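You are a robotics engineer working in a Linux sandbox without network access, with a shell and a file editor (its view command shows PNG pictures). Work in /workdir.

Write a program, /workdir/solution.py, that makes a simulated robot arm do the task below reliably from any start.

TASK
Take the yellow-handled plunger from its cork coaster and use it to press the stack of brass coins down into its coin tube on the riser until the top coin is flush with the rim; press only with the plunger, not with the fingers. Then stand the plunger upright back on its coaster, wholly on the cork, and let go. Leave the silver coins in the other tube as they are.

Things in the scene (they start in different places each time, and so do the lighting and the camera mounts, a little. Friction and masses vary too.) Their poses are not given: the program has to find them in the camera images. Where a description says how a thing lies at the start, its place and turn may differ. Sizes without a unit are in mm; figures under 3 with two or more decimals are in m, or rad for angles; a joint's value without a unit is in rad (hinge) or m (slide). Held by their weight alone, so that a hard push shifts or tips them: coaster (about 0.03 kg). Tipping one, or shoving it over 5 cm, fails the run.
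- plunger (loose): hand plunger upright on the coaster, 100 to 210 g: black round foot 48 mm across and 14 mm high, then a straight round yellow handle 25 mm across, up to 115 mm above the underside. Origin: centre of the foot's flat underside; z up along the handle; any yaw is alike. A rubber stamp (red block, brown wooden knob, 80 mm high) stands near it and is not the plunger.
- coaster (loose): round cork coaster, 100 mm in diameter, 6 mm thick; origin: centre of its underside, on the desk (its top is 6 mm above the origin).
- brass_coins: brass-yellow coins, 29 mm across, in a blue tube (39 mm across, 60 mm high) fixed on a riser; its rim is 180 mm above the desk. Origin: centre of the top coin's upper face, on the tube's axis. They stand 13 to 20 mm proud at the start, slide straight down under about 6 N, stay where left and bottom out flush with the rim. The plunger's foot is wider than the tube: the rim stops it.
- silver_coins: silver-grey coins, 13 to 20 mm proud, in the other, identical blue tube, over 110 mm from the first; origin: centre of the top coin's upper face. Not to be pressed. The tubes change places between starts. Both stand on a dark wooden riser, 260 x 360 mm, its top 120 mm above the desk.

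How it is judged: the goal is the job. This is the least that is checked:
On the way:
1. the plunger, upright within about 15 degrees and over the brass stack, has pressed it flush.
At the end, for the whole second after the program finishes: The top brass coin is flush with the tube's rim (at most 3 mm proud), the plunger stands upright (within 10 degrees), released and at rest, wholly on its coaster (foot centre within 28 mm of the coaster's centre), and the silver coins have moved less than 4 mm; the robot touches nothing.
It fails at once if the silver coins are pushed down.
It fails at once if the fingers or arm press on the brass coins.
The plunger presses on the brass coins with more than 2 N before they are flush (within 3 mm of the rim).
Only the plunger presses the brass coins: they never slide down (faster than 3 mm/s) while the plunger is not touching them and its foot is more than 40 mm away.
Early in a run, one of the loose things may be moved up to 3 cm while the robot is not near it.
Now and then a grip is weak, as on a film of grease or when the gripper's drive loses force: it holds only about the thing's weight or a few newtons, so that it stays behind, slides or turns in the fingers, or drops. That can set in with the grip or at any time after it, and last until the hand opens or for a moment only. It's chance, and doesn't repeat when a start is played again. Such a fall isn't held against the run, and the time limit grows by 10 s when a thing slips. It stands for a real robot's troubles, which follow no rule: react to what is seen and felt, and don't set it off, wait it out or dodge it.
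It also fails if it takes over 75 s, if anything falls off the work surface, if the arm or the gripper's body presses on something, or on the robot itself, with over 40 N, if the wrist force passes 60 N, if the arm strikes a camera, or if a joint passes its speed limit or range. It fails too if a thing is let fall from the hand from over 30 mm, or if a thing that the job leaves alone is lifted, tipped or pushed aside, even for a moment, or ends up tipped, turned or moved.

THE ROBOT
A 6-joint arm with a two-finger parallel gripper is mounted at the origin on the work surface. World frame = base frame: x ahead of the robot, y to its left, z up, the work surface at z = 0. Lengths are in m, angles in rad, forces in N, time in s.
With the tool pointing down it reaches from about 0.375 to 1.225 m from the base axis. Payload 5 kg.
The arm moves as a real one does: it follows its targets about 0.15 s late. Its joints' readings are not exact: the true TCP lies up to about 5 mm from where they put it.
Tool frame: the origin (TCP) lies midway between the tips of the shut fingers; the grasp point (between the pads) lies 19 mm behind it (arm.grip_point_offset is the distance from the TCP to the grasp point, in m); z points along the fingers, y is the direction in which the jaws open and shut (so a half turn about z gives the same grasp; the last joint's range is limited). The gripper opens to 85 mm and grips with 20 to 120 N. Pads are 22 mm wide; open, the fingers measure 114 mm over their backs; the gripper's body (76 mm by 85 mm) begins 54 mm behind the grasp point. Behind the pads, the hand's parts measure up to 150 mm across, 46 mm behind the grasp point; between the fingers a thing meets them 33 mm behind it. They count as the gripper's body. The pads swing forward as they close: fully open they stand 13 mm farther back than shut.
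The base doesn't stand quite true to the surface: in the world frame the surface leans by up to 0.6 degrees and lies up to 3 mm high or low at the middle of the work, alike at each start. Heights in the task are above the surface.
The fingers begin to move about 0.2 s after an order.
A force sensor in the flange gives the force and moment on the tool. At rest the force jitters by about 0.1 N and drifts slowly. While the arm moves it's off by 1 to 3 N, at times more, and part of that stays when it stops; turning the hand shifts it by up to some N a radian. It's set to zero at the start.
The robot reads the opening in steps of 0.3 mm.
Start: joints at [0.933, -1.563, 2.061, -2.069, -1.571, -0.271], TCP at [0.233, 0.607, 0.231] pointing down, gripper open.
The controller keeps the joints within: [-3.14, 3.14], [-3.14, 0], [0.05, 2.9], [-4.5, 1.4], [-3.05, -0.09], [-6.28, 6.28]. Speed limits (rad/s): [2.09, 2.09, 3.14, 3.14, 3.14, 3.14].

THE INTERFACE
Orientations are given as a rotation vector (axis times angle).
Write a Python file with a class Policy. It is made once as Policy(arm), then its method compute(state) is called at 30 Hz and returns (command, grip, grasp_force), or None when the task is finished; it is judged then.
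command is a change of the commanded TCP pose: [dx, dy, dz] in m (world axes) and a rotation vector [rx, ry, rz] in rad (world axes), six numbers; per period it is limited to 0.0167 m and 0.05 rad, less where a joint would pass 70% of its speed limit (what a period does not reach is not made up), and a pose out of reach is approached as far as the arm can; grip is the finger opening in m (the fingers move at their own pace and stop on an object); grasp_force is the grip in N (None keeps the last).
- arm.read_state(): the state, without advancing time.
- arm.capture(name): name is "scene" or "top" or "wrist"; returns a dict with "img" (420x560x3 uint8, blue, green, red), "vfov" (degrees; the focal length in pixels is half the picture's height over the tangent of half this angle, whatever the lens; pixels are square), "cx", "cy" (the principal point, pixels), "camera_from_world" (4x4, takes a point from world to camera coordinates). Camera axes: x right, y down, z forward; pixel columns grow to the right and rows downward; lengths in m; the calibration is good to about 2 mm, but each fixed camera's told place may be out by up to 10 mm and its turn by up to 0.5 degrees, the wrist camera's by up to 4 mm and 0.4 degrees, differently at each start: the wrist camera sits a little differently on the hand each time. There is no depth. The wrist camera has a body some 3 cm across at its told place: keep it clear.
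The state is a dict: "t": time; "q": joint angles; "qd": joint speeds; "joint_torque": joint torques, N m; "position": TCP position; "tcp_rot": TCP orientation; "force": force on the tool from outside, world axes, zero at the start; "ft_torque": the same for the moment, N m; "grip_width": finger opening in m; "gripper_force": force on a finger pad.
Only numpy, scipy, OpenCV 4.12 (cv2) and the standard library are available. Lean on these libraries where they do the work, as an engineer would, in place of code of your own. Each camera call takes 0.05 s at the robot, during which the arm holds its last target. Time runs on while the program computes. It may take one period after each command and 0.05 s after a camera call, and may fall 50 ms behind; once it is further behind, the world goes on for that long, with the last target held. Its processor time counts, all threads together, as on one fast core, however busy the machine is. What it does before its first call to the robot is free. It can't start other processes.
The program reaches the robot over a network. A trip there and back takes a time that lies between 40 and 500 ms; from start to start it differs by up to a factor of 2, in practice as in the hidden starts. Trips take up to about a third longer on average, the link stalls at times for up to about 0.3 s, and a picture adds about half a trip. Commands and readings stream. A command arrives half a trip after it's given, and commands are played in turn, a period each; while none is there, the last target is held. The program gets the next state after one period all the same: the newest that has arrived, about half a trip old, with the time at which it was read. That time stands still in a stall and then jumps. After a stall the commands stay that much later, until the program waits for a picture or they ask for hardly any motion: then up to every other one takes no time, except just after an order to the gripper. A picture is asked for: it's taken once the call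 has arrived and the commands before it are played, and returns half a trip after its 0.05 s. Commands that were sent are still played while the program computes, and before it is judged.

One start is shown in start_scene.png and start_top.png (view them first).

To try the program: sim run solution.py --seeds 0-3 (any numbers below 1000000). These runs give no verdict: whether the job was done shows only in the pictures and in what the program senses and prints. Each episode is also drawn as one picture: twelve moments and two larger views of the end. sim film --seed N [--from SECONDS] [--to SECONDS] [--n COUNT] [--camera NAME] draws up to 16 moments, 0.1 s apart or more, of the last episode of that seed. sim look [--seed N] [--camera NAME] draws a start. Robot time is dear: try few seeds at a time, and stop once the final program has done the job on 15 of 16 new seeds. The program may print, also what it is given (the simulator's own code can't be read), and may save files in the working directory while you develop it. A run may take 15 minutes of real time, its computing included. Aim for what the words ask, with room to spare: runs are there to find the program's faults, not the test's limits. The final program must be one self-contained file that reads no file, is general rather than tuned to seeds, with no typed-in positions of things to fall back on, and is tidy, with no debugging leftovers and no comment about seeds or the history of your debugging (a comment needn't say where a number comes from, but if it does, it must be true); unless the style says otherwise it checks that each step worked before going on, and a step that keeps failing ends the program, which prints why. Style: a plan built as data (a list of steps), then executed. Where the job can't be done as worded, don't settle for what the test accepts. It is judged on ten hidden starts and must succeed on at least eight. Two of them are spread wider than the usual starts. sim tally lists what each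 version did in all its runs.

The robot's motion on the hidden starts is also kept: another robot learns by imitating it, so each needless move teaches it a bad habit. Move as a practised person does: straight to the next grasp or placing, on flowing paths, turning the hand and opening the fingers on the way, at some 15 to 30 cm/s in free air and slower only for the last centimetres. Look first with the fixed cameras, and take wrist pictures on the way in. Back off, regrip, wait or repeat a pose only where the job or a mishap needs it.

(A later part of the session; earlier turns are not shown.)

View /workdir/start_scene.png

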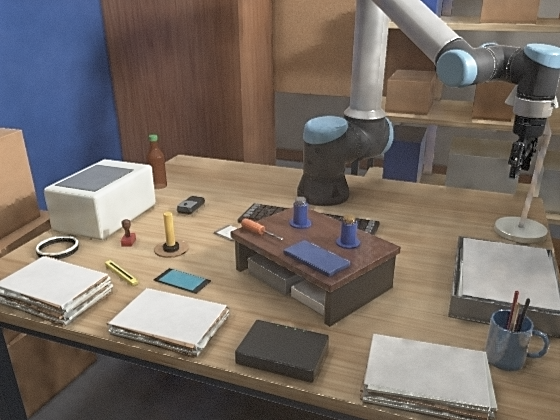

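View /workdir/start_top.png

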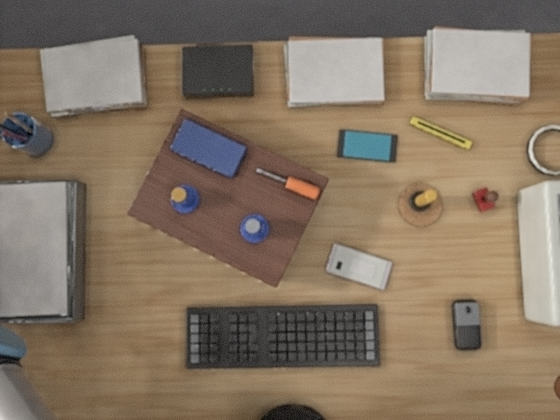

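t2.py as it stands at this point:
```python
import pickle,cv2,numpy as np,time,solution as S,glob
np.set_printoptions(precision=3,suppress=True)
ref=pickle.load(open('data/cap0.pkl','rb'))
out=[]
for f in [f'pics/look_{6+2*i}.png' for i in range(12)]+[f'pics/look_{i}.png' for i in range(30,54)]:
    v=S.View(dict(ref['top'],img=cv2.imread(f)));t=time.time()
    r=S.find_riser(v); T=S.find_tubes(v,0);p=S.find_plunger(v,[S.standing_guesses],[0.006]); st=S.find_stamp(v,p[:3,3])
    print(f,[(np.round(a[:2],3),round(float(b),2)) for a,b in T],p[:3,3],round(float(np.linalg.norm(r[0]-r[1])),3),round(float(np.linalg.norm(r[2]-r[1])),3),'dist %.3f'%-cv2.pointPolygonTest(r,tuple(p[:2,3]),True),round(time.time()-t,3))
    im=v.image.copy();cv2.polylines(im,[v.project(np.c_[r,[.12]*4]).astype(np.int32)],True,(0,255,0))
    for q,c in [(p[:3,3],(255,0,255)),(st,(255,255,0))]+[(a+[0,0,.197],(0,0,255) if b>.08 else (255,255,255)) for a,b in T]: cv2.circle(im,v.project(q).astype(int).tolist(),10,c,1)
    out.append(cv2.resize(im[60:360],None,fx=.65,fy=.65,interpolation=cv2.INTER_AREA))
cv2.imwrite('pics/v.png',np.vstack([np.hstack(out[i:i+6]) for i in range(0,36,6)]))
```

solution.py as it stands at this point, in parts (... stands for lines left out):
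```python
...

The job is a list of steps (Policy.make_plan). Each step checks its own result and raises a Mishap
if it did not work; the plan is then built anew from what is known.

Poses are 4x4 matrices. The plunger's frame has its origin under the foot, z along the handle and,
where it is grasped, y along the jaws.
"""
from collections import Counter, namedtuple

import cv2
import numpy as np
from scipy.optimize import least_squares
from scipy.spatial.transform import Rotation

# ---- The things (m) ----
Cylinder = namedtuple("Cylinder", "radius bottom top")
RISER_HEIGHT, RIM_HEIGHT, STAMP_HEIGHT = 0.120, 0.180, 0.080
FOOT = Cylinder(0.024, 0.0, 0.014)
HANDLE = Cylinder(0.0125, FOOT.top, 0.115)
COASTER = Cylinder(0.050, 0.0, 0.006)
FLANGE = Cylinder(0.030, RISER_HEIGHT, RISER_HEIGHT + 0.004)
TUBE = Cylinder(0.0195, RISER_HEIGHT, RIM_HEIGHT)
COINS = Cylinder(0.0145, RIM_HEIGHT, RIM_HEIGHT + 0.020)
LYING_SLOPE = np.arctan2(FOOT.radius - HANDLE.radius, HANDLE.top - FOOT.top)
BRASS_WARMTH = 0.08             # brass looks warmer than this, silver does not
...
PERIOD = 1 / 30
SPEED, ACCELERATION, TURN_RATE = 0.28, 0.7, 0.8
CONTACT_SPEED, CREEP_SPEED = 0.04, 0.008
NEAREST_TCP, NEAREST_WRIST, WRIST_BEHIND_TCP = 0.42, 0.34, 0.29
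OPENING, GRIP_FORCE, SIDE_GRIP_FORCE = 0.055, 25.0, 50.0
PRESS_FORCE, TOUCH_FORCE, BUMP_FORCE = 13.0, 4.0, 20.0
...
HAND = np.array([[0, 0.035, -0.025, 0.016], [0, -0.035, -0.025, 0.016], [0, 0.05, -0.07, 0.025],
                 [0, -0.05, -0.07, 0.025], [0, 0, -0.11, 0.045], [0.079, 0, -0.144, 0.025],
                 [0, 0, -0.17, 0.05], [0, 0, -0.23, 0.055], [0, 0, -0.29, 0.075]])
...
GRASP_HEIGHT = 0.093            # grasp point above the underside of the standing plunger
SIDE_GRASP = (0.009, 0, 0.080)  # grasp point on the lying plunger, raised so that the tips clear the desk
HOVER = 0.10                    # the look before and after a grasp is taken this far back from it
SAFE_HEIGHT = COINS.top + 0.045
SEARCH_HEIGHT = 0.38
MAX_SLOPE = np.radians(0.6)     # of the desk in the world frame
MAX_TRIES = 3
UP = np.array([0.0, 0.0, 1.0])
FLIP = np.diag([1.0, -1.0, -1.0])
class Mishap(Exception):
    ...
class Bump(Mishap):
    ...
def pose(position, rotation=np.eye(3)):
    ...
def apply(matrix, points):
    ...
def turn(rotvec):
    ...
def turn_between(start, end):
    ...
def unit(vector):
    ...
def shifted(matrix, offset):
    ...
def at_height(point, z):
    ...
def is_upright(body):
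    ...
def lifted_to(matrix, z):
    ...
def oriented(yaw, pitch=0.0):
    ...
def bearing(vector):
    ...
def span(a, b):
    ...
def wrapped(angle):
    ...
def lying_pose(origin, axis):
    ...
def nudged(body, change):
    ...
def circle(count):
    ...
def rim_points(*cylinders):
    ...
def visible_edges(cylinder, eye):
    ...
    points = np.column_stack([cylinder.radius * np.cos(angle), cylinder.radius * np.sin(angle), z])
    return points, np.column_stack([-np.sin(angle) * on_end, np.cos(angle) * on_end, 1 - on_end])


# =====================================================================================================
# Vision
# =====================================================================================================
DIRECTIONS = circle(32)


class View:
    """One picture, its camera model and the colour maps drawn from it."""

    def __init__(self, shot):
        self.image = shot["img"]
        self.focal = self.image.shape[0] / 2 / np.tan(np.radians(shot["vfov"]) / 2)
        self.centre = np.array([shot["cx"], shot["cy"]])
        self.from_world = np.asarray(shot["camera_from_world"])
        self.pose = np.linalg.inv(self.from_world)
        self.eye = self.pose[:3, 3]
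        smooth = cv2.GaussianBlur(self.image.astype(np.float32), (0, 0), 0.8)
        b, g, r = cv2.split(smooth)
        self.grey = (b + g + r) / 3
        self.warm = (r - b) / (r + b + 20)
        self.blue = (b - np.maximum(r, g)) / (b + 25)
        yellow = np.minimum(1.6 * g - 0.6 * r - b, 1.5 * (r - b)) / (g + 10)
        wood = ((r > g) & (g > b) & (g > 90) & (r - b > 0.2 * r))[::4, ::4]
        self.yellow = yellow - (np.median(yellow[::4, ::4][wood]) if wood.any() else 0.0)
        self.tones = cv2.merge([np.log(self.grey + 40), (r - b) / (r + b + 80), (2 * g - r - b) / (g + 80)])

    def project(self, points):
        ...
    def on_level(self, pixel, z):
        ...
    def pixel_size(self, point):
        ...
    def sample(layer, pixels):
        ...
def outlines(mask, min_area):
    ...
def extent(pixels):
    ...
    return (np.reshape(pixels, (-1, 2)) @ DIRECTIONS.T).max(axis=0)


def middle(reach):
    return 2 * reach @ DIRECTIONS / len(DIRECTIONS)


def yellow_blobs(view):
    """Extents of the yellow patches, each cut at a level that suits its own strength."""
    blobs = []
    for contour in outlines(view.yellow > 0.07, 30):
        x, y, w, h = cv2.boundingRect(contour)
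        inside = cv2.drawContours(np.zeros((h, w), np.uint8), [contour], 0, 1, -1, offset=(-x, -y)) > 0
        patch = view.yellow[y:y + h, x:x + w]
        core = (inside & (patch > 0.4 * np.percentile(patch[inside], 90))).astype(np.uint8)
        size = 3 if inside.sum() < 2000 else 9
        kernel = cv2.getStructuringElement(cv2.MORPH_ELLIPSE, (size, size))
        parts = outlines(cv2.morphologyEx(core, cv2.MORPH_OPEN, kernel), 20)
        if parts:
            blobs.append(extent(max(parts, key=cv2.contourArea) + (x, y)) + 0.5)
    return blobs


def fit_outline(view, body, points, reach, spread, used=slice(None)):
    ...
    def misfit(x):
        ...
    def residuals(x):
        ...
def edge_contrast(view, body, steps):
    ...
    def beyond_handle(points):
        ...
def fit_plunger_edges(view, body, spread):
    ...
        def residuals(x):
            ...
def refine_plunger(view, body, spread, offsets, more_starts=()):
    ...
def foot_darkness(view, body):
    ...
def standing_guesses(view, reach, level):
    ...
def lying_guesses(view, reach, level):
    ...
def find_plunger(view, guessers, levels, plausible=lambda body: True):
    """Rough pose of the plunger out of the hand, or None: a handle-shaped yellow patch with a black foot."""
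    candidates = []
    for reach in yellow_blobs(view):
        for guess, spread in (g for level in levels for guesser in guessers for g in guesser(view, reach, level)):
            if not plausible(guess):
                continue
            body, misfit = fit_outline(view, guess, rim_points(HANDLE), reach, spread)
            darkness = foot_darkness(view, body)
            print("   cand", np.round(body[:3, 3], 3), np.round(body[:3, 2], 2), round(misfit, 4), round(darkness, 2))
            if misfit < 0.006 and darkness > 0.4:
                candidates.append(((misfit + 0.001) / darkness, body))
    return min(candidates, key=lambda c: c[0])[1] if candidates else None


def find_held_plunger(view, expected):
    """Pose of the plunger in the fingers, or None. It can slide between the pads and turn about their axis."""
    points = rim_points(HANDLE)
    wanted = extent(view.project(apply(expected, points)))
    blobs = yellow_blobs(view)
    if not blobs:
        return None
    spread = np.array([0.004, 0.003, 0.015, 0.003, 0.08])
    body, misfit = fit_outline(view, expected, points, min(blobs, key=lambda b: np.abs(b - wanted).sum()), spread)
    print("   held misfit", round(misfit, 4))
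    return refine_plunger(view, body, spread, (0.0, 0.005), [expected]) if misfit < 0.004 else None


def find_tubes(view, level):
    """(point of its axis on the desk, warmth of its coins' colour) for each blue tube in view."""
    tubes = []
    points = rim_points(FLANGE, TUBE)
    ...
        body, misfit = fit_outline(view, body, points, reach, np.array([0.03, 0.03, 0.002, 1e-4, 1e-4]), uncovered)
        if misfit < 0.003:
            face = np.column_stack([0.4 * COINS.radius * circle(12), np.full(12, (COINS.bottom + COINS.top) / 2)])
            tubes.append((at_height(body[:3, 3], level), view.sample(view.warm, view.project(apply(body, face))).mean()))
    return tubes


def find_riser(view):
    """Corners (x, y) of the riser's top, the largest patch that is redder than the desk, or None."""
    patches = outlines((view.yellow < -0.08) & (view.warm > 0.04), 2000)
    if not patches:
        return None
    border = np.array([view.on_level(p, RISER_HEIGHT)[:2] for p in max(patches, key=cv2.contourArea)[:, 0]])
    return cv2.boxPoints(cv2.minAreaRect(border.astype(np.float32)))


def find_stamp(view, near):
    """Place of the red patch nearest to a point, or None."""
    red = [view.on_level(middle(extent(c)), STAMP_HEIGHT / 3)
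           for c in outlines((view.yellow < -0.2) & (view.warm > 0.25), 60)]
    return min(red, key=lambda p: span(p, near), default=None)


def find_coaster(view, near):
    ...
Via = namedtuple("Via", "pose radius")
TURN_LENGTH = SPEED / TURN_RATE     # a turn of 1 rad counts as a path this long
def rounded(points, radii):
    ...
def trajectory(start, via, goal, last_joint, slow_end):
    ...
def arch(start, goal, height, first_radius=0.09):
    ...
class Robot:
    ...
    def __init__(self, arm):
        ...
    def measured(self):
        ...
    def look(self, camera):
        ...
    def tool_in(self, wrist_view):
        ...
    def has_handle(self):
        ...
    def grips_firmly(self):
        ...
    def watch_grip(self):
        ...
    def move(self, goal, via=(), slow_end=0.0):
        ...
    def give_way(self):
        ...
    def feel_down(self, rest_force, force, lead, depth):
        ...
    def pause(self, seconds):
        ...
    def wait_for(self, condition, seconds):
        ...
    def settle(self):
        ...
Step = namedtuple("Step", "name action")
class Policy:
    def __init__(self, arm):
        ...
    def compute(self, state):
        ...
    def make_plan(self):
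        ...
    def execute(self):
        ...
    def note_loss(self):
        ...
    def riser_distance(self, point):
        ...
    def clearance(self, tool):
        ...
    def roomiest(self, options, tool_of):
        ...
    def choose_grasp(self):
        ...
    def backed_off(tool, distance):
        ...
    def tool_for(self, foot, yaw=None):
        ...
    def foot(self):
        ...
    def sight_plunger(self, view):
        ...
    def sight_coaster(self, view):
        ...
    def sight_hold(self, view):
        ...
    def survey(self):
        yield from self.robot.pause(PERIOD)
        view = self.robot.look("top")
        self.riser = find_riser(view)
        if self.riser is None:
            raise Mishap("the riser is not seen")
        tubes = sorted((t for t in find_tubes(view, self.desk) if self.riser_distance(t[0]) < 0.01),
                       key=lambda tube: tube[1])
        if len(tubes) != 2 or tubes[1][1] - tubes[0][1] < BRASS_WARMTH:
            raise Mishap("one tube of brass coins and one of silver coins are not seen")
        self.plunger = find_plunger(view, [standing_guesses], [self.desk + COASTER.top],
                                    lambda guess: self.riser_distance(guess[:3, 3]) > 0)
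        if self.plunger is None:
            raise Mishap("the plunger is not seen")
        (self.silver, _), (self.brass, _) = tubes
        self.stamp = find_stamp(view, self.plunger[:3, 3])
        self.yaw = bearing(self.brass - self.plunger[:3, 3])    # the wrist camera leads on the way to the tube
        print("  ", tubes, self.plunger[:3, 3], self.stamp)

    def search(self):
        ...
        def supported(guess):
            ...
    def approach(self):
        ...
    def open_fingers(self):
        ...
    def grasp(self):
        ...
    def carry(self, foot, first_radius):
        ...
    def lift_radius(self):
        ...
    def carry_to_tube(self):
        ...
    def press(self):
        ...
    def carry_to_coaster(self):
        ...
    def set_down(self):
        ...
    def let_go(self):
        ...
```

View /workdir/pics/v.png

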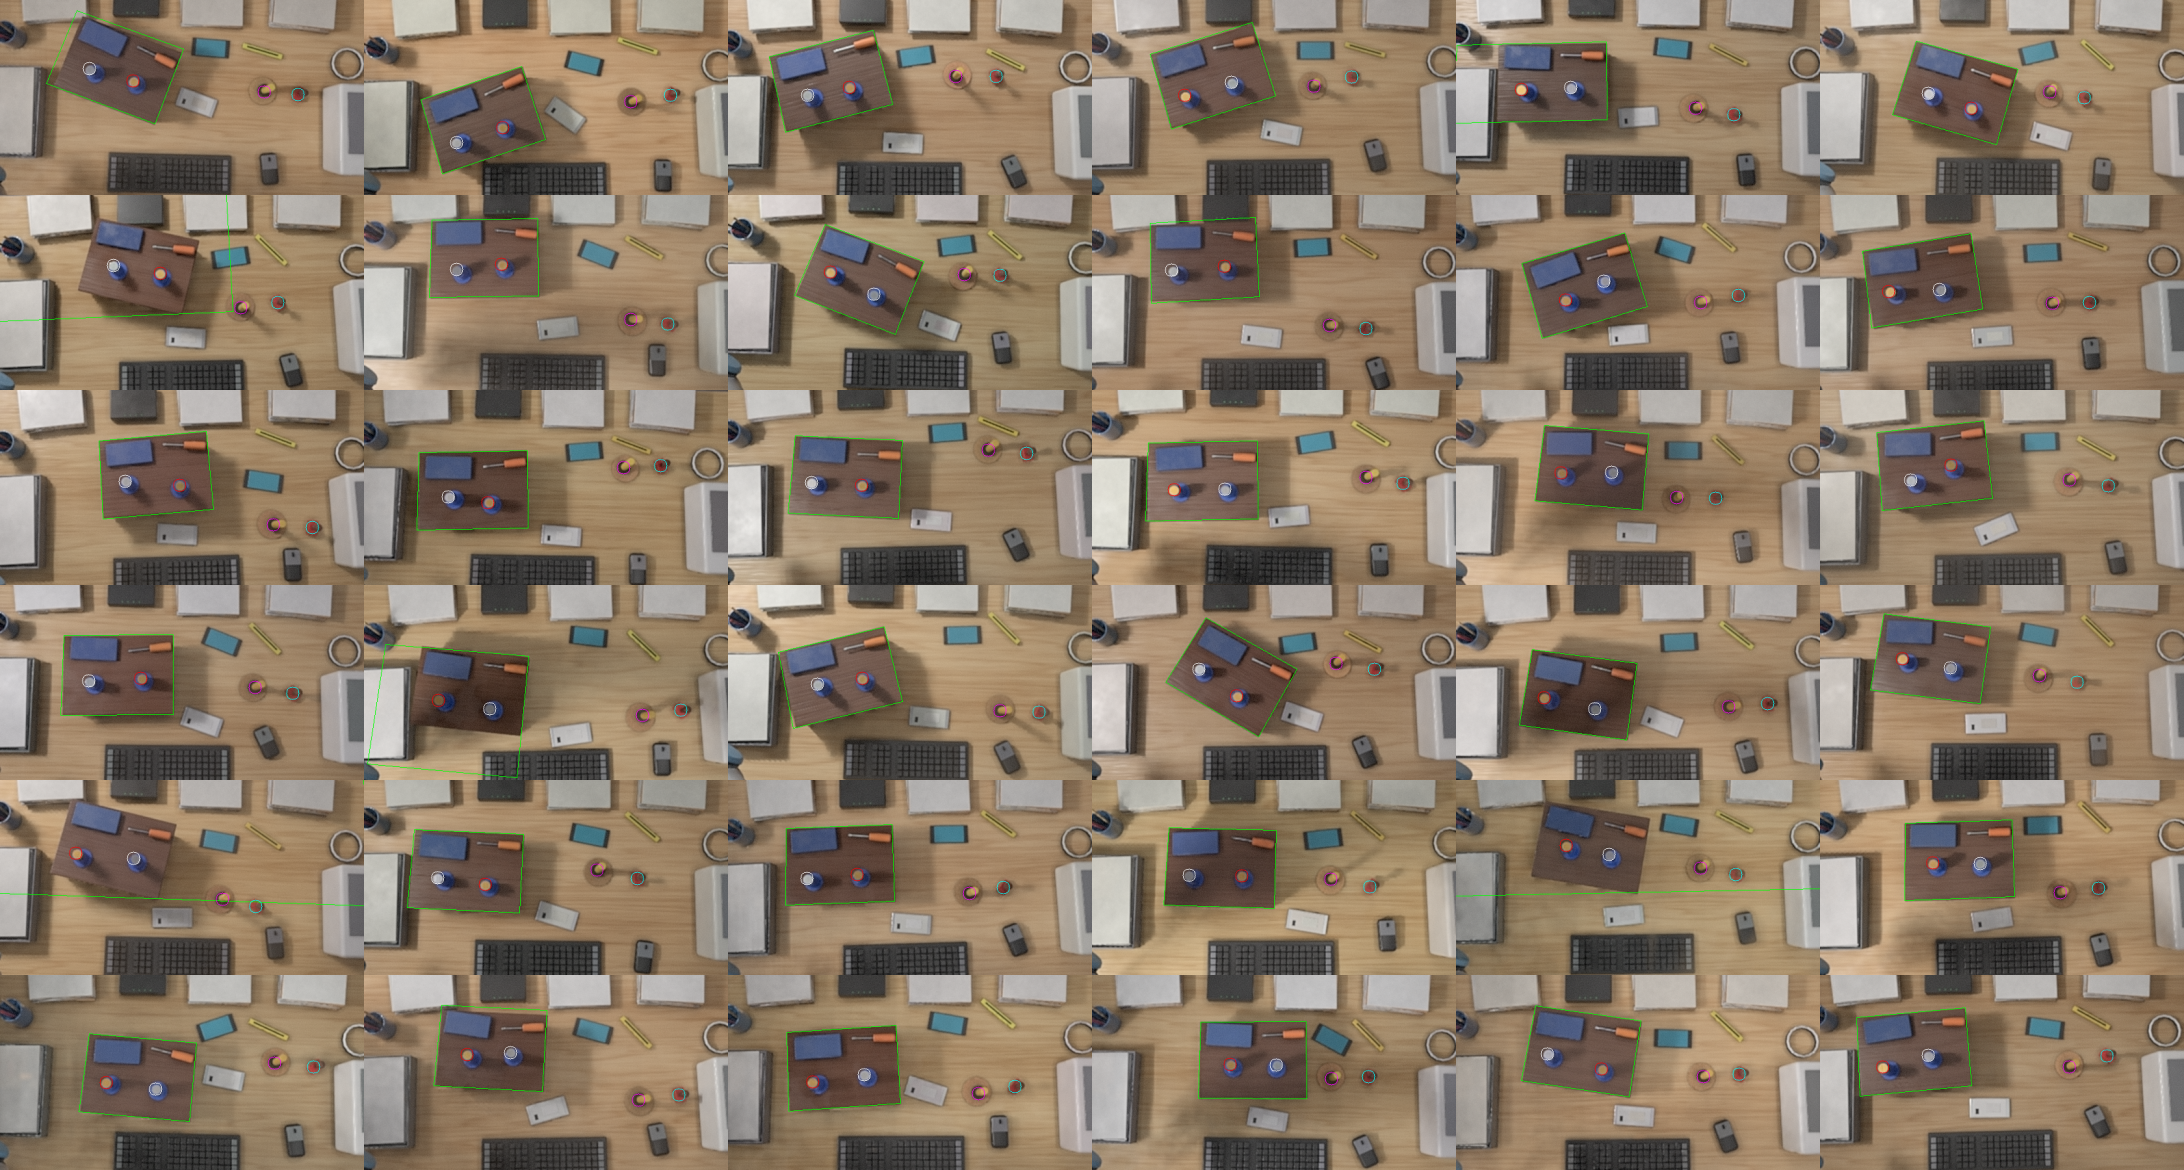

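```bash
cd /workdir; python3 - <<'E'
s=open('solution.py').read()
a=s.index('def find_riser'); b=s.index('def find_stamp')
s=s[:a]+'''def find_riser(view, near):
    """Corners (x, y) of the riser's top: the rectangle near a point that best covers its dark red wood."""
    cell, half = 0.005, 80
    wood = (((view.yellow < -0.08) & (view.red > 0.045)) | (view.blue > 0.15)).astype(np.float32)
    fits = []
    for yaw in np.radians(np.arange(0, 180, 3)):
        frame = pose(at_height(near, RISER_HEIGHT), oriented(yaw))
        corners = half * np.array([[-1, -1], [1, -1], [1, 1], [-1, 1]])
        pixels = view.project(apply(frame, np.column_stack([corners * cell, np.zeros(4)])))
        to_plan = cv2.getPerspectiveTransform(np.float32(pixels), np.float32(corners + half))
        plan = cv2.warpPerspective(wood, to_plan, (2 * half + 1, 2 * half + 1))
        cover = cv2.blur(plan, [round(side / cell) + 1 for side in RISER_SIZE], borderType=cv2.BORDER_CONSTANT)
        _, score, _, centre = cv2.minMaxLoc(cover)
        outline = (np.array(centre) - half) * cell + np.sign(corners) * RISER_SIZE / 2
        fits.append((score, apply(frame, np.column_stack([outline, np.zeros(4)]))))
    return np.float32(max(fits, key=lambda fit: fit[0])[1][:, :2])


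'''+s[b:]
s=s.replace("        self.blue = (b","        self.red = (r - g) / (r + g + 20)\n        self.blue = (b")
s=s.replace("FOOT = Cylinder(0.024","RISER_SIZE = (0.260, 0.360)\nFOOT = Cylinder(0.024")
s=s.replace("if misfit < 0.006 and","if misfit < 0.009 and")
s=s.replace("outlines((view.yellow < -0.2) & (view.warm > 0.25), 60)","outlines(view.red > 0.28, 60)")
s=s.replace('''        self.riser = find_riser(view)
        if self.riser is None:
            raise Mishap("the riser is not seen")
        tubes = sorted((t for t in find_tubes(view, self.desk) if self.riser_distance(t[0]) < 0.01),
                       key=lambda tube: tube[1])
''','''        tubes = find_tubes(view, self.desk)
        if not tubes:
            raise Mishap("no coin tube is seen")
        self.riser = find_riser(view, np.median([place for place, _ in tubes], axis=0))
        tubes = sorted((tube for tube in tubes if self.riser_distance(tube[0]) < 0.02), key=lambda tube: tube[1])
''')
open('solution.py','w').write(s)
E
sed -i 's/r=S.find_riser(v); T=S.find_tubes(v,0);/T=S.find_tubes(v,0);r=S.find_riser(v,np.median([a for a,b in T],0));/; s/round(float(np.linalg.norm(r\[0\]-r\[1\])),3),round(float(np.linalg.norm(r\[2\]-r\[1\])),3)/"Y %.2f"%v.sample(v.yellow,v.project(p[:3,3]+np.array([[0,0,.1]])))[0],(v.yellow[tuple(slice(int(c)-20,int(c)+20) for c in v.project(p[:3,3])[::-1])]>.07).sum()/' t2.py; python3 t2.py | grep -v cand | sed 's/\[(arr.*)\]//'
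```

View /workdir/pics/v.png

```text
pics/look_6.png  [ 0.555 -0.292  0.006] Y 0.27 380 dist 0.319 0.035
pics/look_8.png  [ 0.517 -0.299  0.006] Y 0.22 331 dist 0.319 0.031
pics/look_10.png  [ 0.613 -0.162  0.006] Y 0.24 242 dist 0.245 0.029
pics/look_12.png  [ 0.579 -0.14   0.006] Y 0.19 162 dist 0.150 0.029
pics/look_14.png  [ 0.497 -0.202  0.006] Y 0.20 253 dist 0.310 0.028
pics/look_16.png  [ 0.557 -0.168  0.006] Y 0.23 206 dist 0.127 0.029
pics/look_18.png  [ 0.48  -0.206  0.006] Y 0.21 179 dist 0.200 0.029
pics/look_20.png  [ 0.435 -0.297  0.006] Y 0.20 285 dist 0.333 0.032
pics/look_22.png  [ 0.602 -0.193  0.006] Y 0.23 247 dist 0.154 0.032
pics/look_24.png  [ 0.418 -0.191  0.006] Y 0.23 259 dist 0.267 0.03
pics/look_26.png  [ 0.499 -0.218  0.006] Y 0.21 254 dist 0.194 0.03
pics/look_28.png  [ 0.497 -0.174  0.006] Y 0.21 256 dist 0.246 0.034
pics/look_30.png  [ 0.4   -0.317  0.006] Y 0.19 278 dist 0.228 0.032
pics/look_31.png  [ 0.607 -0.279  0.006] Y 0.22 334 dist 0.348 0.029
pics/look_32.png  [ 0.672 -0.283  0.006] Y 0.21 340 dist 0.311 0.033
pics/look_33.png  [ 0.57  -0.33   0.006] Y 0.25 351 dist 0.394 0.032
pics/look_34.png  [ 0.5   -0.133  0.006] Y 0.21 212 dist 0.122 0.027
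Traceback (most recent call last):
  File "/workdir/t2.py", line 10, in <module>
    for q,c in [(p[:3,3],(255,0,255)),(st,(255,255,0))]+[(a+[0,0,.197],(0,0,255) if b>.08 else (255,255,255)) for a,b in T]: cv2.circle(im,v.project(q).astype(int).tolist(),10,c,1)
                                                                                                                                           ~~~~~~~~~^^^
  File "/workdir/solution.py", line 186, in project
    local = apply(self.from_world, points)
  File "/workdir/solution.py", line 72, in apply
    return np.asarray(points) @ matrix[:3, :3].T + matrix[:3, 3]
           ~~~~~~~~~~~~~~~~~~~^~~~~~~~~~~~~~~~~~
ValueError: matmul: Input operand 0 does not have enough dimensions (has 0, gufunc core with signature (n?,k),(k,m?)->(n?,m?) requires 1)
```

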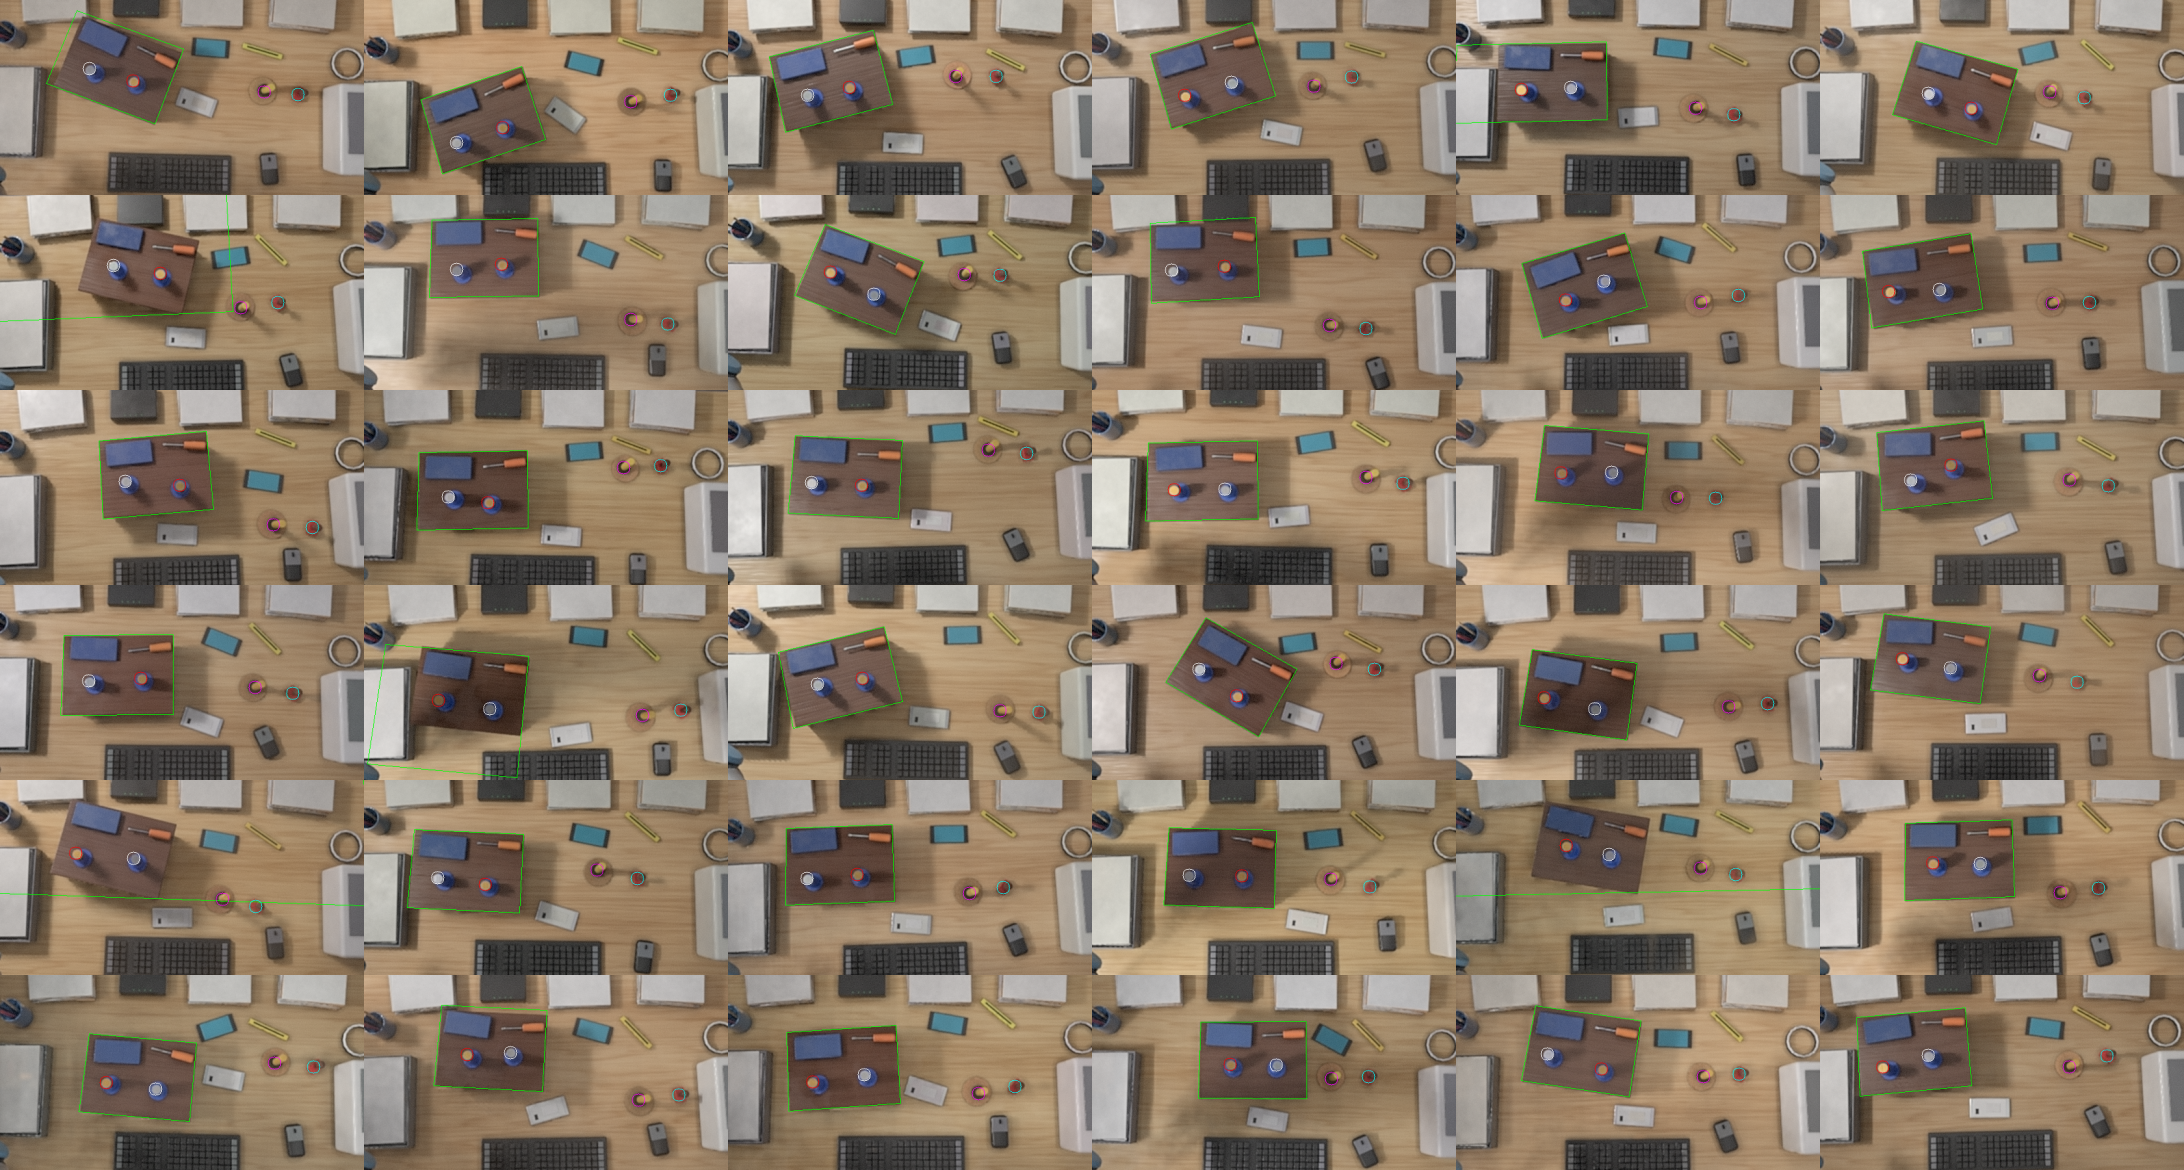

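```bash
cd /workdir; sed -i 's/outlines(view.red > 0.28, 60)/outlines((view.yellow < -0.2) \& (view.warm > 0.25), 60)/' solution.py; python3 t2.py | grep -v cand | sed 's/\[(arr.*)\]//' | tail -19
```

View /workdir/pics/v.png

```text
pics/look_35.png  [ 0.563 -0.24   0.006] Y 0.19 223 dist 0.286 0.035
pics/look_36.png  [ 0.517 -0.257  0.006] Y 0.19 266 dist 0.295 0.03
pics/look_37.png  [ 0.414 -0.337  0.006] Y 0.16 231 dist 0.418 0.029
pics/look_38.png  [ 0.431 -0.313  0.006] Y 0.19 291 dist 0.349 0.033
pics/look_39.png  [ 0.606 -0.221  0.006] Y 0.20 291 dist 0.151 0.034
pics/look_40.png  [ 0.445 -0.318  0.006] Y 0.16 217 dist 0.344 0.032
pics/look_41.png  [ 0.562 -0.132  0.006] Y 0.19 191 dist 0.193 0.028
pics/look_42.png  [ 0.458 -0.138  0.006] Y 0.14 107 dist 0.222 0.031
pics/look_43.png  [ 0.563 -0.181  0.006] Y 0.27 314 dist 0.268 0.029
pics/look_44.png  [ 0.479 -0.207  0.006] Y 0.25 310 dist 0.262 0.032
pics/look_45.png  [ 0.53  -0.199  0.006] Y 0.15 175 dist 0.199 0.028
pics/look_46.png  [ 0.57  -0.222  0.006] Y 0.17 189 dist 0.210 0.029
pics/look_47.png  [ 0.481 -0.203  0.006] Y 0.17 203 dist 0.167 0.03
pics/look_48.png  [ 0.569 -0.331  0.006] Y 0.16 226 dist 0.290 0.031
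pics/look_49.png  [ 0.435 -0.323  0.006] Y 0.19 313 dist 0.345 0.032
pics/look_50.png  [ 0.46  -0.238  0.006] Y 0.14 151 dist 0.280 0.03
pics/look_51.png  [ 0.515 -0.202  0.006] Y 0.24 259 dist 0.101 0.029
pics/look_52.png  [ 0.52  -0.229  0.006] Y 0.19 262 dist 0.245 0.03
pics/look_53.png  [ 0.555 -0.238  0.006] Y 0.19 271 dist 0.356 0.029
```

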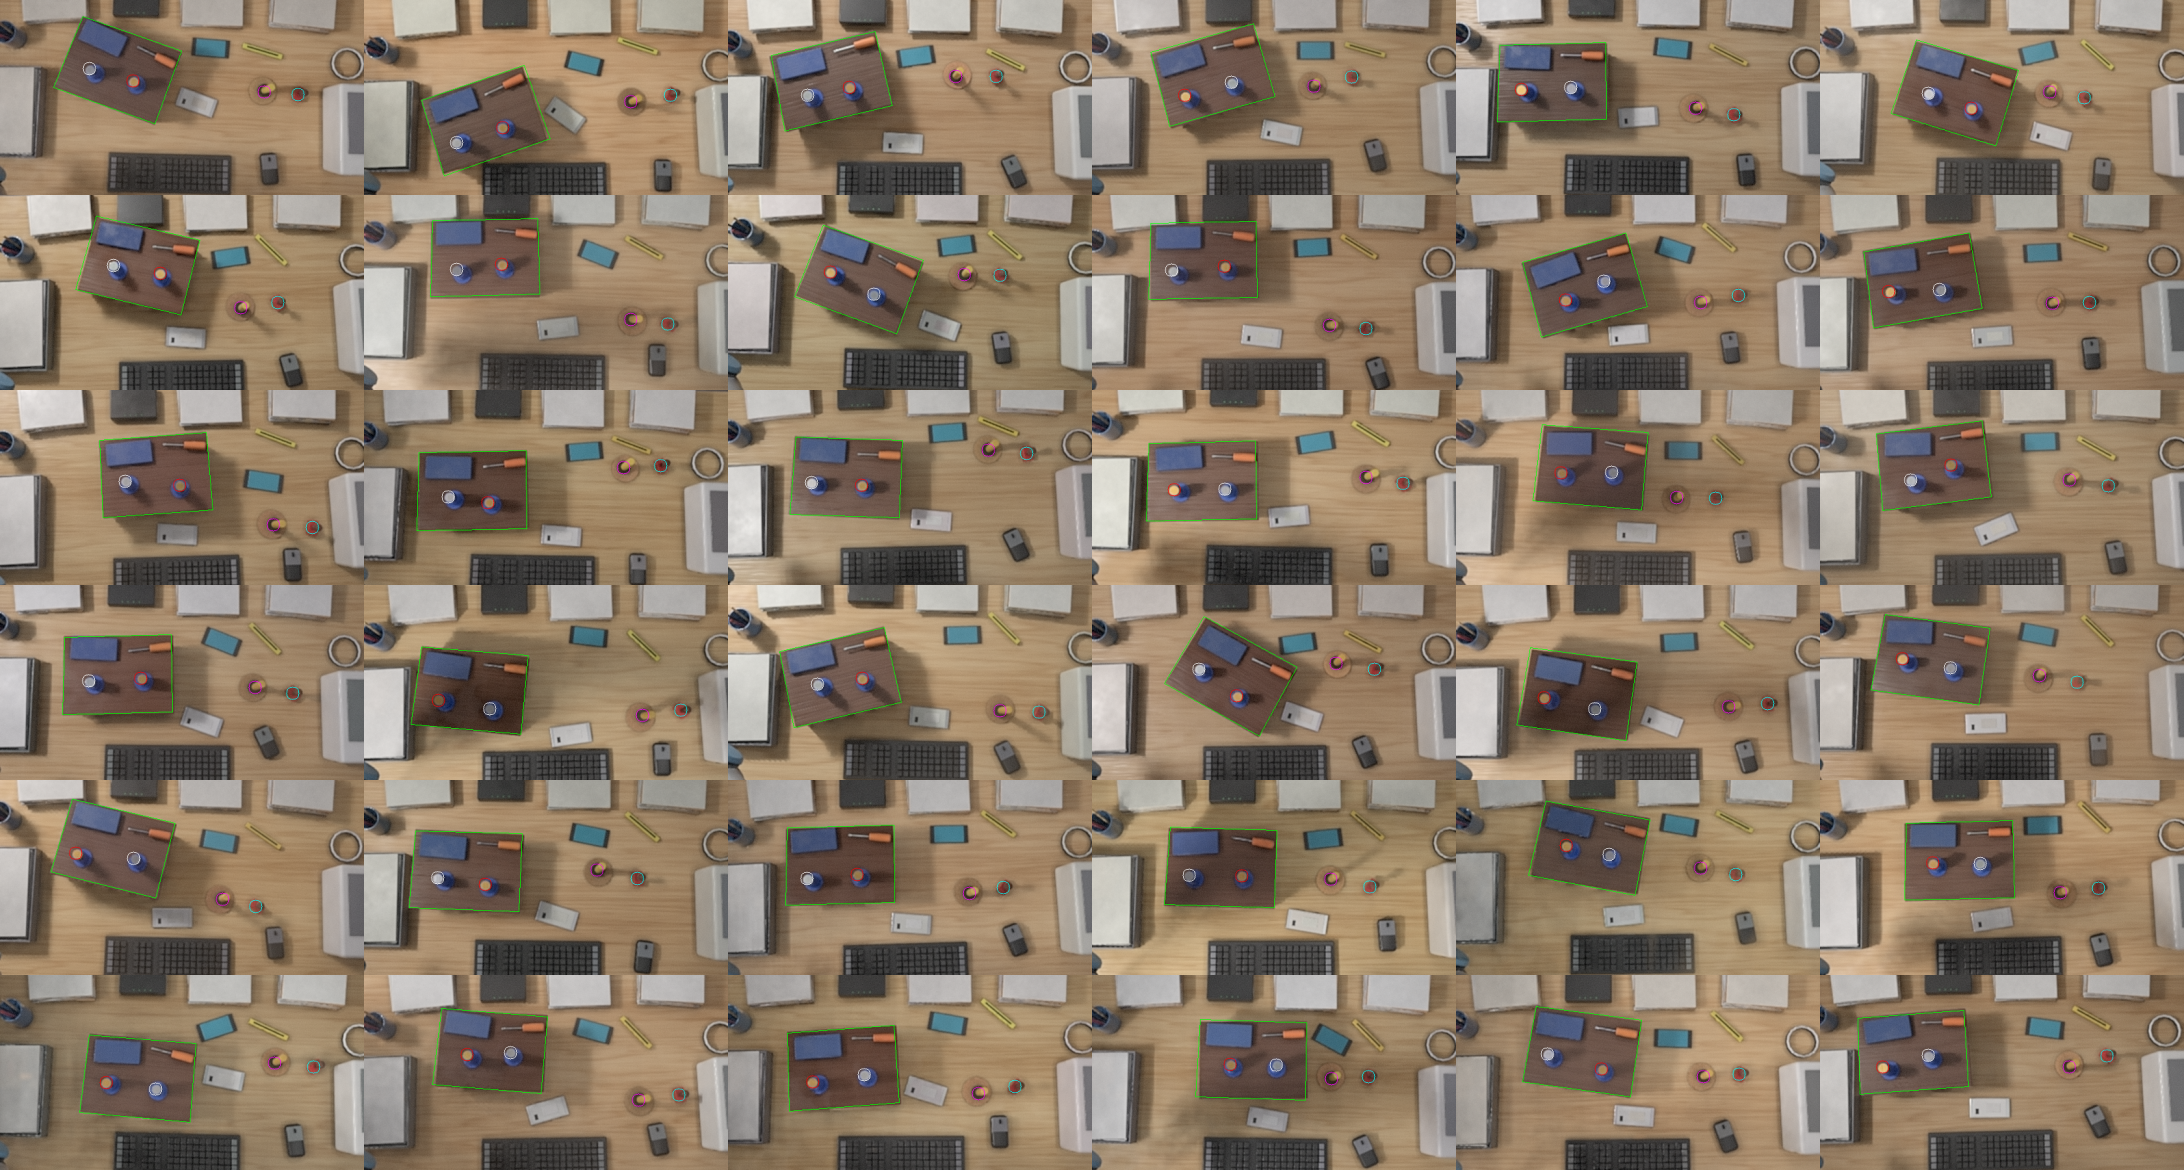

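```bash
cd /workdir; python3 - <<'E'
s=open('solution.py').read()
s=s.replace("def yellow_blobs(view):","def yellow_blobs(view, floor):").replace("outlines(view.yellow > 0.07, 30)","outlines(view.yellow > floor, 30)")
s=s.replace('''    candidates = []
    for reach in yellow_blobs(view):
        for guess, spread in (g for level in levels for guesser in guessers for g in guesser(view, reach, level)):
            if not plausible(guess):
                continue
            body, misfit = fit_outline(view, guess, rim_points(HANDLE), reach, spread)
            darkness = foot_darkness(view, body)
            print("   cand", np.round(body[:3, 3], 3), np.round(body[:3, 2], 2), round(misfit, 4), round(darkness, 2))
            if misfit < 0.009 and darkness > 0.4:
                candidates.append(((misfit + 0.001) / darkness, body))
    return min(candidates, key=lambda c: c[0])[1] if candidates else None
''','''    for floor in YELLOW_FLOORS:
        candidates = []
        for reach, level, guesser in product(yellow_blobs(view, floor), levels, guessers):
            for guess, spread in guesser(view, reach, level):
                if plausible(guess):
                    body, misfit = fit_outline(view, guess, rim_points(HANDLE), reach, spread)
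                    darkness = foot_darkness(view, body)
                    if misfit < 0.012: print("   cand", np.round(body[:3, 3], 3), np.round(body[:3, 2], 2), round(misfit, 4), round(darkness, 2))
                    if misfit < 0.009 and darkness > 0.4:
                        candidates.append(((misfit + 0.001) / darkness, body))
        if candidates:
            return min(candidates, key=lambda candidate: candidate[0])[1]
    return None
''')
s=s.replace('''    blobs = yellow_blobs(view)
    if not blobs:
        return None
    spread = np.array([0.004, 0.003, 0.015, 0.003, 0.08])
    body, misfit = fit_outline(view, expected, points, min(blobs, key=lambda b: np.abs(b - wanted).sum()), spread)
    print("   held misfit", round(misfit, 4))
    return refine_plunger(view, body, spread, (0.0, 0.005), [expected]) if misfit < 0.004 else None
''','''    spread = np.array([0.004, 0.003, 0.015, 0.003, 0.08])
    for floor in YELLOW_FLOORS:
        reach = min(yellow_blobs(view, floor), key=lambda blob: np.abs(blob - wanted).sum(), default=None)
        if reach is not None:
            body, misfit = fit_outline(view, expected, points, reach, spread)
            print("   held misfit", round(misfit, 4))
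            if misfit < 0.004:
                return refine_plunger(view, body, spread, (0.0, 0.005), [expected])
    return None
''')
s=s.replace("DIRECTIONS = circle(32)\n","DIRECTIONS = circle(32)\nYELLOW_FLOORS = (0.07, 0.04, 0.12)      # how much yellower than the desk the handle must be; tried in turn\n")
s=s.replace("from collections import Counter, namedtuple\n","from collections import Counter, namedtuple\nfrom itertools import product\n")
open('solution.py','w').write(s)
E
cat > drop.py <<'E'
    def inject(s,st,out):
        if not hasattr(s,'_n'): s._n=0; s._at=AT0+int(s._f[15:-4])%ATN; print('drop at',s._at)
        if s._n or s.robot.carrying: s._n+=1
        if s._at<=s._n<s._at+12: return out[0],0.034,out[2]
        return out
E
cat solution.py harness.py drop.py | sed 's/AT0/25/; s/ATN/45/' > dev.py; sim run dev.py --seeds 6-8
```

```text
seed 6: ran (55.28 s, 0.28 s of it while the program computed)
  peaks (forces smoothed over 0.04 s; joint_speed as a share of its limit): {'wrist_N': 26.32, 'joint_speed': 0.39}
  printed:
    /workdir/data/r195541.pkl
    drop at 41
       cand [ 0.543 -0.347  0.006] [ 0. -0.  1.] 0.0029 1.0
       [(array([0.5282, 0.0708, 0.    ]), np.float32(-0.004631356)), (array([0.5202, 0.2215, 0.    ]), np.float32(0.29754588))] [ 0.5433 -0.3471  0.0061] [ 0.5161 -0.4768  0.0267]
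      0.7 s  done: find the things
       cand [ 0.543 -0.343  0.006] [-0. -0.  1.] 0.0005 1.0
       plunger [ 0.5438 -0.345   0.0001] [-0.0041  0.0122  0.9999]
    coaster score 0.289
       coaster [ 0.5328 -0.346   0.0001]
      5.6 s  done: reach over the plunger
       held misfit 0.0002
       hold [ 0.8  0.1 70.1] [-0.3 -0.1]
    coaster score 0.263
       coaster [ 0.5398 -0.345   0.0043]
      7.5 s  done: grasp the plunger
      9.7 s  mishap (carry the plunger to the brass coins): the plunger slipped out of the fingers
       cand [ 0.632 -0.178  0.022] [ 0.98  0.17 -0.12] 0.0013 1.0
       cand [ 0.755 -0.154  0.021] [-0.97 -0.21 -0.11] 0.0024 0.0
     11.5 s  done: find the fallen plunger
       cand [ 0.756 -0.153  0.047] [-0.97 -0.21 -0.11] 0.0011 1.0
       cand [ 0.63  -0.181  0.04 ] [ 0.97  0.22 -0.12] 0.0006 0.94
       plunger [ 0.6273 -0.183   0.0241] [ 0.9717  0.2265 -0.0676]
     16.0 s  done: reach over the plunger
       held misfit 0.0004
       hold [57.1 -0.1 38.3] [-44.9   0.3]
     22.0 s  done: grasp the plunger
       held misfit 0.0006
       hold [57.2 -0.2 37.9] [-45.2  -0.2]
    coaster score 0.402
       coaster [ 0.5398 -0.341   0.0043]
     27.7 s  done: carry the plunger to the coaster
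       touch -0.0010006495026310264
     32.0 s  done: stand the plunger on the cork
       cand [ 0.538 -0.338  0.004] [-0. -0.  1.] 0.0005 1.0
       plunger [ 0.5391 -0.3401  0.0032] [-0.005  -0.0143  0.9999]
    coaster score 0.548
       coaster [ 0.5398 -0.342   0.0043]
     33.6 s  done: let go and withdraw
       cand [ 0.538 -0.34   0.004] [-0. -0.  1.] 0.0006 1.0
       plunger [ 0.5377 -0.3407  0.004 ] [-0.0022  0.0223  0.9997]
     36.9 s  done: reach over the plunger
       held misfit 0.0002
       hold [ 0.1  0.  74.3] [-0.3 -0.2]
     38.7 s  done: grasp the plunger
       held misfit 0.0002
       hold [ 0.   0.3 73.4] [ 0.  -0.2]
     42.3 s  done: carry the plunger to the brass coins
       stop 0.003924437285851234 0.009936019914682279
     45.9 s  done: press the coins flush
       held misfit 0.0003
       hold [-0.   0.2 74.4] [-0.2 -0.3]
    coaster score 0.304
       coaster [ 0.5398 -0.345   0.0043]
     50.0 s  done: carry the plunger to the coaster
       touch -0.0003233097070638735
     52.1 s  done: stand the plunger on the cork
       cand [ 0.539 -0.344  0.005] [-0. -0.  1.] 0.0004 1.0
       plunger [ 0.5394 -0.345   0.004 ] [-0.003   0.0187  0.9998]
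    coaster score 0.295
       coaster [ 0.5388 -0.346   0.0043]
     53.8 s  done: let go and withdraw
    The brass coins are flush and the plunger stands on its coaster.
seed 7: ran (49.2 s, 0.23 s of it while the program computed)
  peaks (forces smoothed over 0.04 s; joint_speed as a share of its limit): {'wrist_N': 28.26, 'joint_speed': 0.33}
  printed:
    /workdir/data/r244119.pkl
    drop at 64
       cand [ 0.479 -0.172  0.006] [ 0. -0.  1.] 0.0032 1.0
       [(array([0.5034, 0.2258, 0.    ]), np.float32(-0.006688487)), (array([0.5359, 0.076 , 0.    ]), np.float32(0.29535237))] [ 0.4795 -0.172   0.0061] [ 0.487  -0.2953  0.0267]
      0.5 s  done: find the things
       cand [ 0.477 -0.169  0.007] [-0. -0.  1.] 0.0005 1.0
       plunger [ 0.4771 -0.1715  0.0006] [-0.0083 -0.0011  1.    ]
    coaster score 0.359
       coaster [ 0.4801 -0.1615  0.0006]
      4.5 s  done: reach over the plunger
       held misfit 0.0004
       hold [ 0.2 -1.4 72.3] [-0.4 -0.5]
    coaster score 0.326
       coaster [ 0.4791 -0.1645  0.0026]
      6.2 s  done: grasp the plunger
       held misfit 0.0004
       hold [-0.7 -1.4 75.2] [-1.3 -0.9]
      8.4 s  done: carry the plunger to the brass coins
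      9.2 s  mishap (press the coins flush): the plunger slipped out of the fingers
       cand [ 0.609 -0.105 -0.   ] [ 0. -0.  1.] 0.0118 0.29
       cand [ 0.648 -0.174  0.026] [-0.64  0.76 -0.11] 0.0011 1.0
       cand [ 0.567 -0.072  0.03 ] [ 0.62 -0.78 -0.11] 0.0023 0.5
       cand [ 0.594 -0.041  0.117] [0. 0. 1.] 0.006 0.53
       cand [0.537 0.084 0.116] [0. 0. 1.] 0.004 0.0
       cand [0.541 0.095 0.186] [0. 0. 1.] 0.0065 0.64
     10.6 s  done: find the fallen plunger
       cand [ 0.656 -0.162  0.023] [-0.67  0.74 -0.11] 0.0007 1.0
       cand [ 0.57  -0.068  0.023] [ 0.68 -0.73 -0.11] 0.0008 0.42
       plunger [ 0.6566 -0.1623  0.024 ] [-0.6781  0.7271 -0.1068]
     15.4 s  done: reach over the plunger
       held misfit 0.0007
       hold [76.7 -1.2  7.9] [-55.5  -0.5]
     21.1 s  done: grasp the plunger
       held misfit 0.0007
       hold [76.6 -1.1  9.9] [-55.4  -1. ]
    coaster score 0.377
       coaster [ 0.4781 -0.1695  0.0026]
     26.2 s  done: carry the plunger to the coaster
       touch 0.0032105947818368286
     28.2 s  done: stand the plunger on the cork
       cand [ 0.477 -0.169  0.004] [0. 0. 1.] 0.0005 0.94
       plunger [ 0.4776 -0.1701  0.0047] [ 0.0022 -0.006   1.    ]
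    coaster score 0.261
       coaster [ 0.4781 -0.1695  0.0026]
     29.7 s  done: let go and withdraw
       cand [ 0.476 -0.172  0.005] [-0. -0.  1.] 0.0005 1.0
       plunger [ 0.4759 -0.1755 -0.0025] [-0.0031  0.0064  1.    ]
     33.9 s  done: reach over the plunger
       held misfit 0.0003
       hold [ 1.4 -1.4 67.3] [ 0.7 -0.4]
     35.6 s  done: grasp the plunger
       held misfit 0.0003
       hold [ 0.6 -1.4 70.9] [-0.9 -0.8]
     37.9 s  done: carry the plunger to the brass coins
       stop 0.0008047692551363117 0.006669194227483803
     41.0 s  done: press the coins flush
       held misfit 0.0003
       hold [ 0.  -1.8 71.4] [-0.8 -0.6]
    coaster score 0.355
       coaster [ 0.4831 -0.1705  0.0026]
     43.9 s  done: carry the plunger to the coaster
       touch -0.0019226751045168244
     46.2 s  done: stand the plunger on the cork
       cand [ 0.483 -0.168  0.003] [-0. -0.  1.] 0.0007 1.0
       plunger [ 0.483  -0.1695  0.0005] [-0.007 -0.004  1.   ]
    coaster score 0.374
       coaster [ 0.4781 -0.1745  0.0026]
     47.7 s  done: let go and withdraw
    The brass coins are flush and the plunger stands on its coaster.
seed 8: ran (17.36 s, 0.32 s of it while the program computed)
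  peaks (forces smoothed over 0.04 s; joint_speed as a share of its limit): {'wrist_N': 3.14, 'joint_speed': 0.34}
  printed:
    /workdir/data/r687607.pkl
    drop at 32
       cand [ 0.439 -0.298  0.006] [ 0. -0.  1.] 0.0042 1.0
       [(array([0.5216, 0.2963, 0.    ]), np.float32(-0.019291688)), (array([0.485 , 0.1399, 0.    ]), np.float32(0.31366706))] [ 0.4393 -0.2982  0.0061] [ 0.4537 -0.4209  0.0267]
      0.7 s  done: find the things
       cand [ 0.438 -0.291  0.007] [-0. -0.  1.] 0.0006 1.0
       plunger [ 0.4375 -0.2947 -0.0021] [-0.0055  0.0161  0.9999]
    coaster score 0.333
       coaster [ 0.4515 -0.2867 -0.0021]
      5.2 s  done: reach over the plunger
       held misfit 0.0004
       hold [ 0.7 -1.7 71. ] [-0.5 -0.8]
    coaster score 0.323
       coaster [ 0.4455 -0.2887  0.0012]
      7.2 s  done: grasp the plunger
      9.0 s  mishap (carry the plunger to the brass coins): the plunger slipped out of the fingers
       cand [ 0.473 -0.047 -0.002] [0. 0. 1.] 0.0057 0.38
       cand [ 0.473 -0.047 -0.002] [0. 0. 1.] 0.0057 0.38
       cand [ 0.473 -0.047 -0.002] [0. 0. 1.] 0.0046 0.38
       cand [ 0.002 -0.713  0.02 ] [-0.88 -0.45 -0.11] 0.0083 0.11
       cand [ 0.002 -0.713  0.02 ] [-0.88 -0.45 -0.11] 0.0082 0.11
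       cand [ 0.738 -0.301  0.032] [-0.74 -0.67 -0.12] 0.0116 0.0
       cand [0.508 0.034 0.028] [-0.48 -0.87 -0.11] 0.0014 0.42
       cand [ 0.445 -0.077  0.026] [ 0.5   0.86 -0.11] 0.0012 1.0
       cand [0.48  0.137 0.115] [-0. -0.  1.] 0.0066 0.0
       cand [0.479 0.117 0.185] [-0. -0.  1.] 0.009 0.8
     15.9 s  done: find the fallen plunger
     15.9 s  mishap (reach over the plunger): there is no room for the hand at the plunger
     15.9 s  mishap (reach over the plunger): there is no room for the hand at the plunger
     15.9 s  mishap (reach over the plunger): there is no room for the hand at the plunger
    Giving up: could not reach over the plunger in 3 tries: there is no room for the hand at the plunger.
seed 6 drawn, picture: /workdir/pics/film_13_6.png
seed 7 drawn, picture: /workdir/pics/film_13_7.png
seed 8 drawn, picture: /workdir/pics/film_13_8.png
3 run
```

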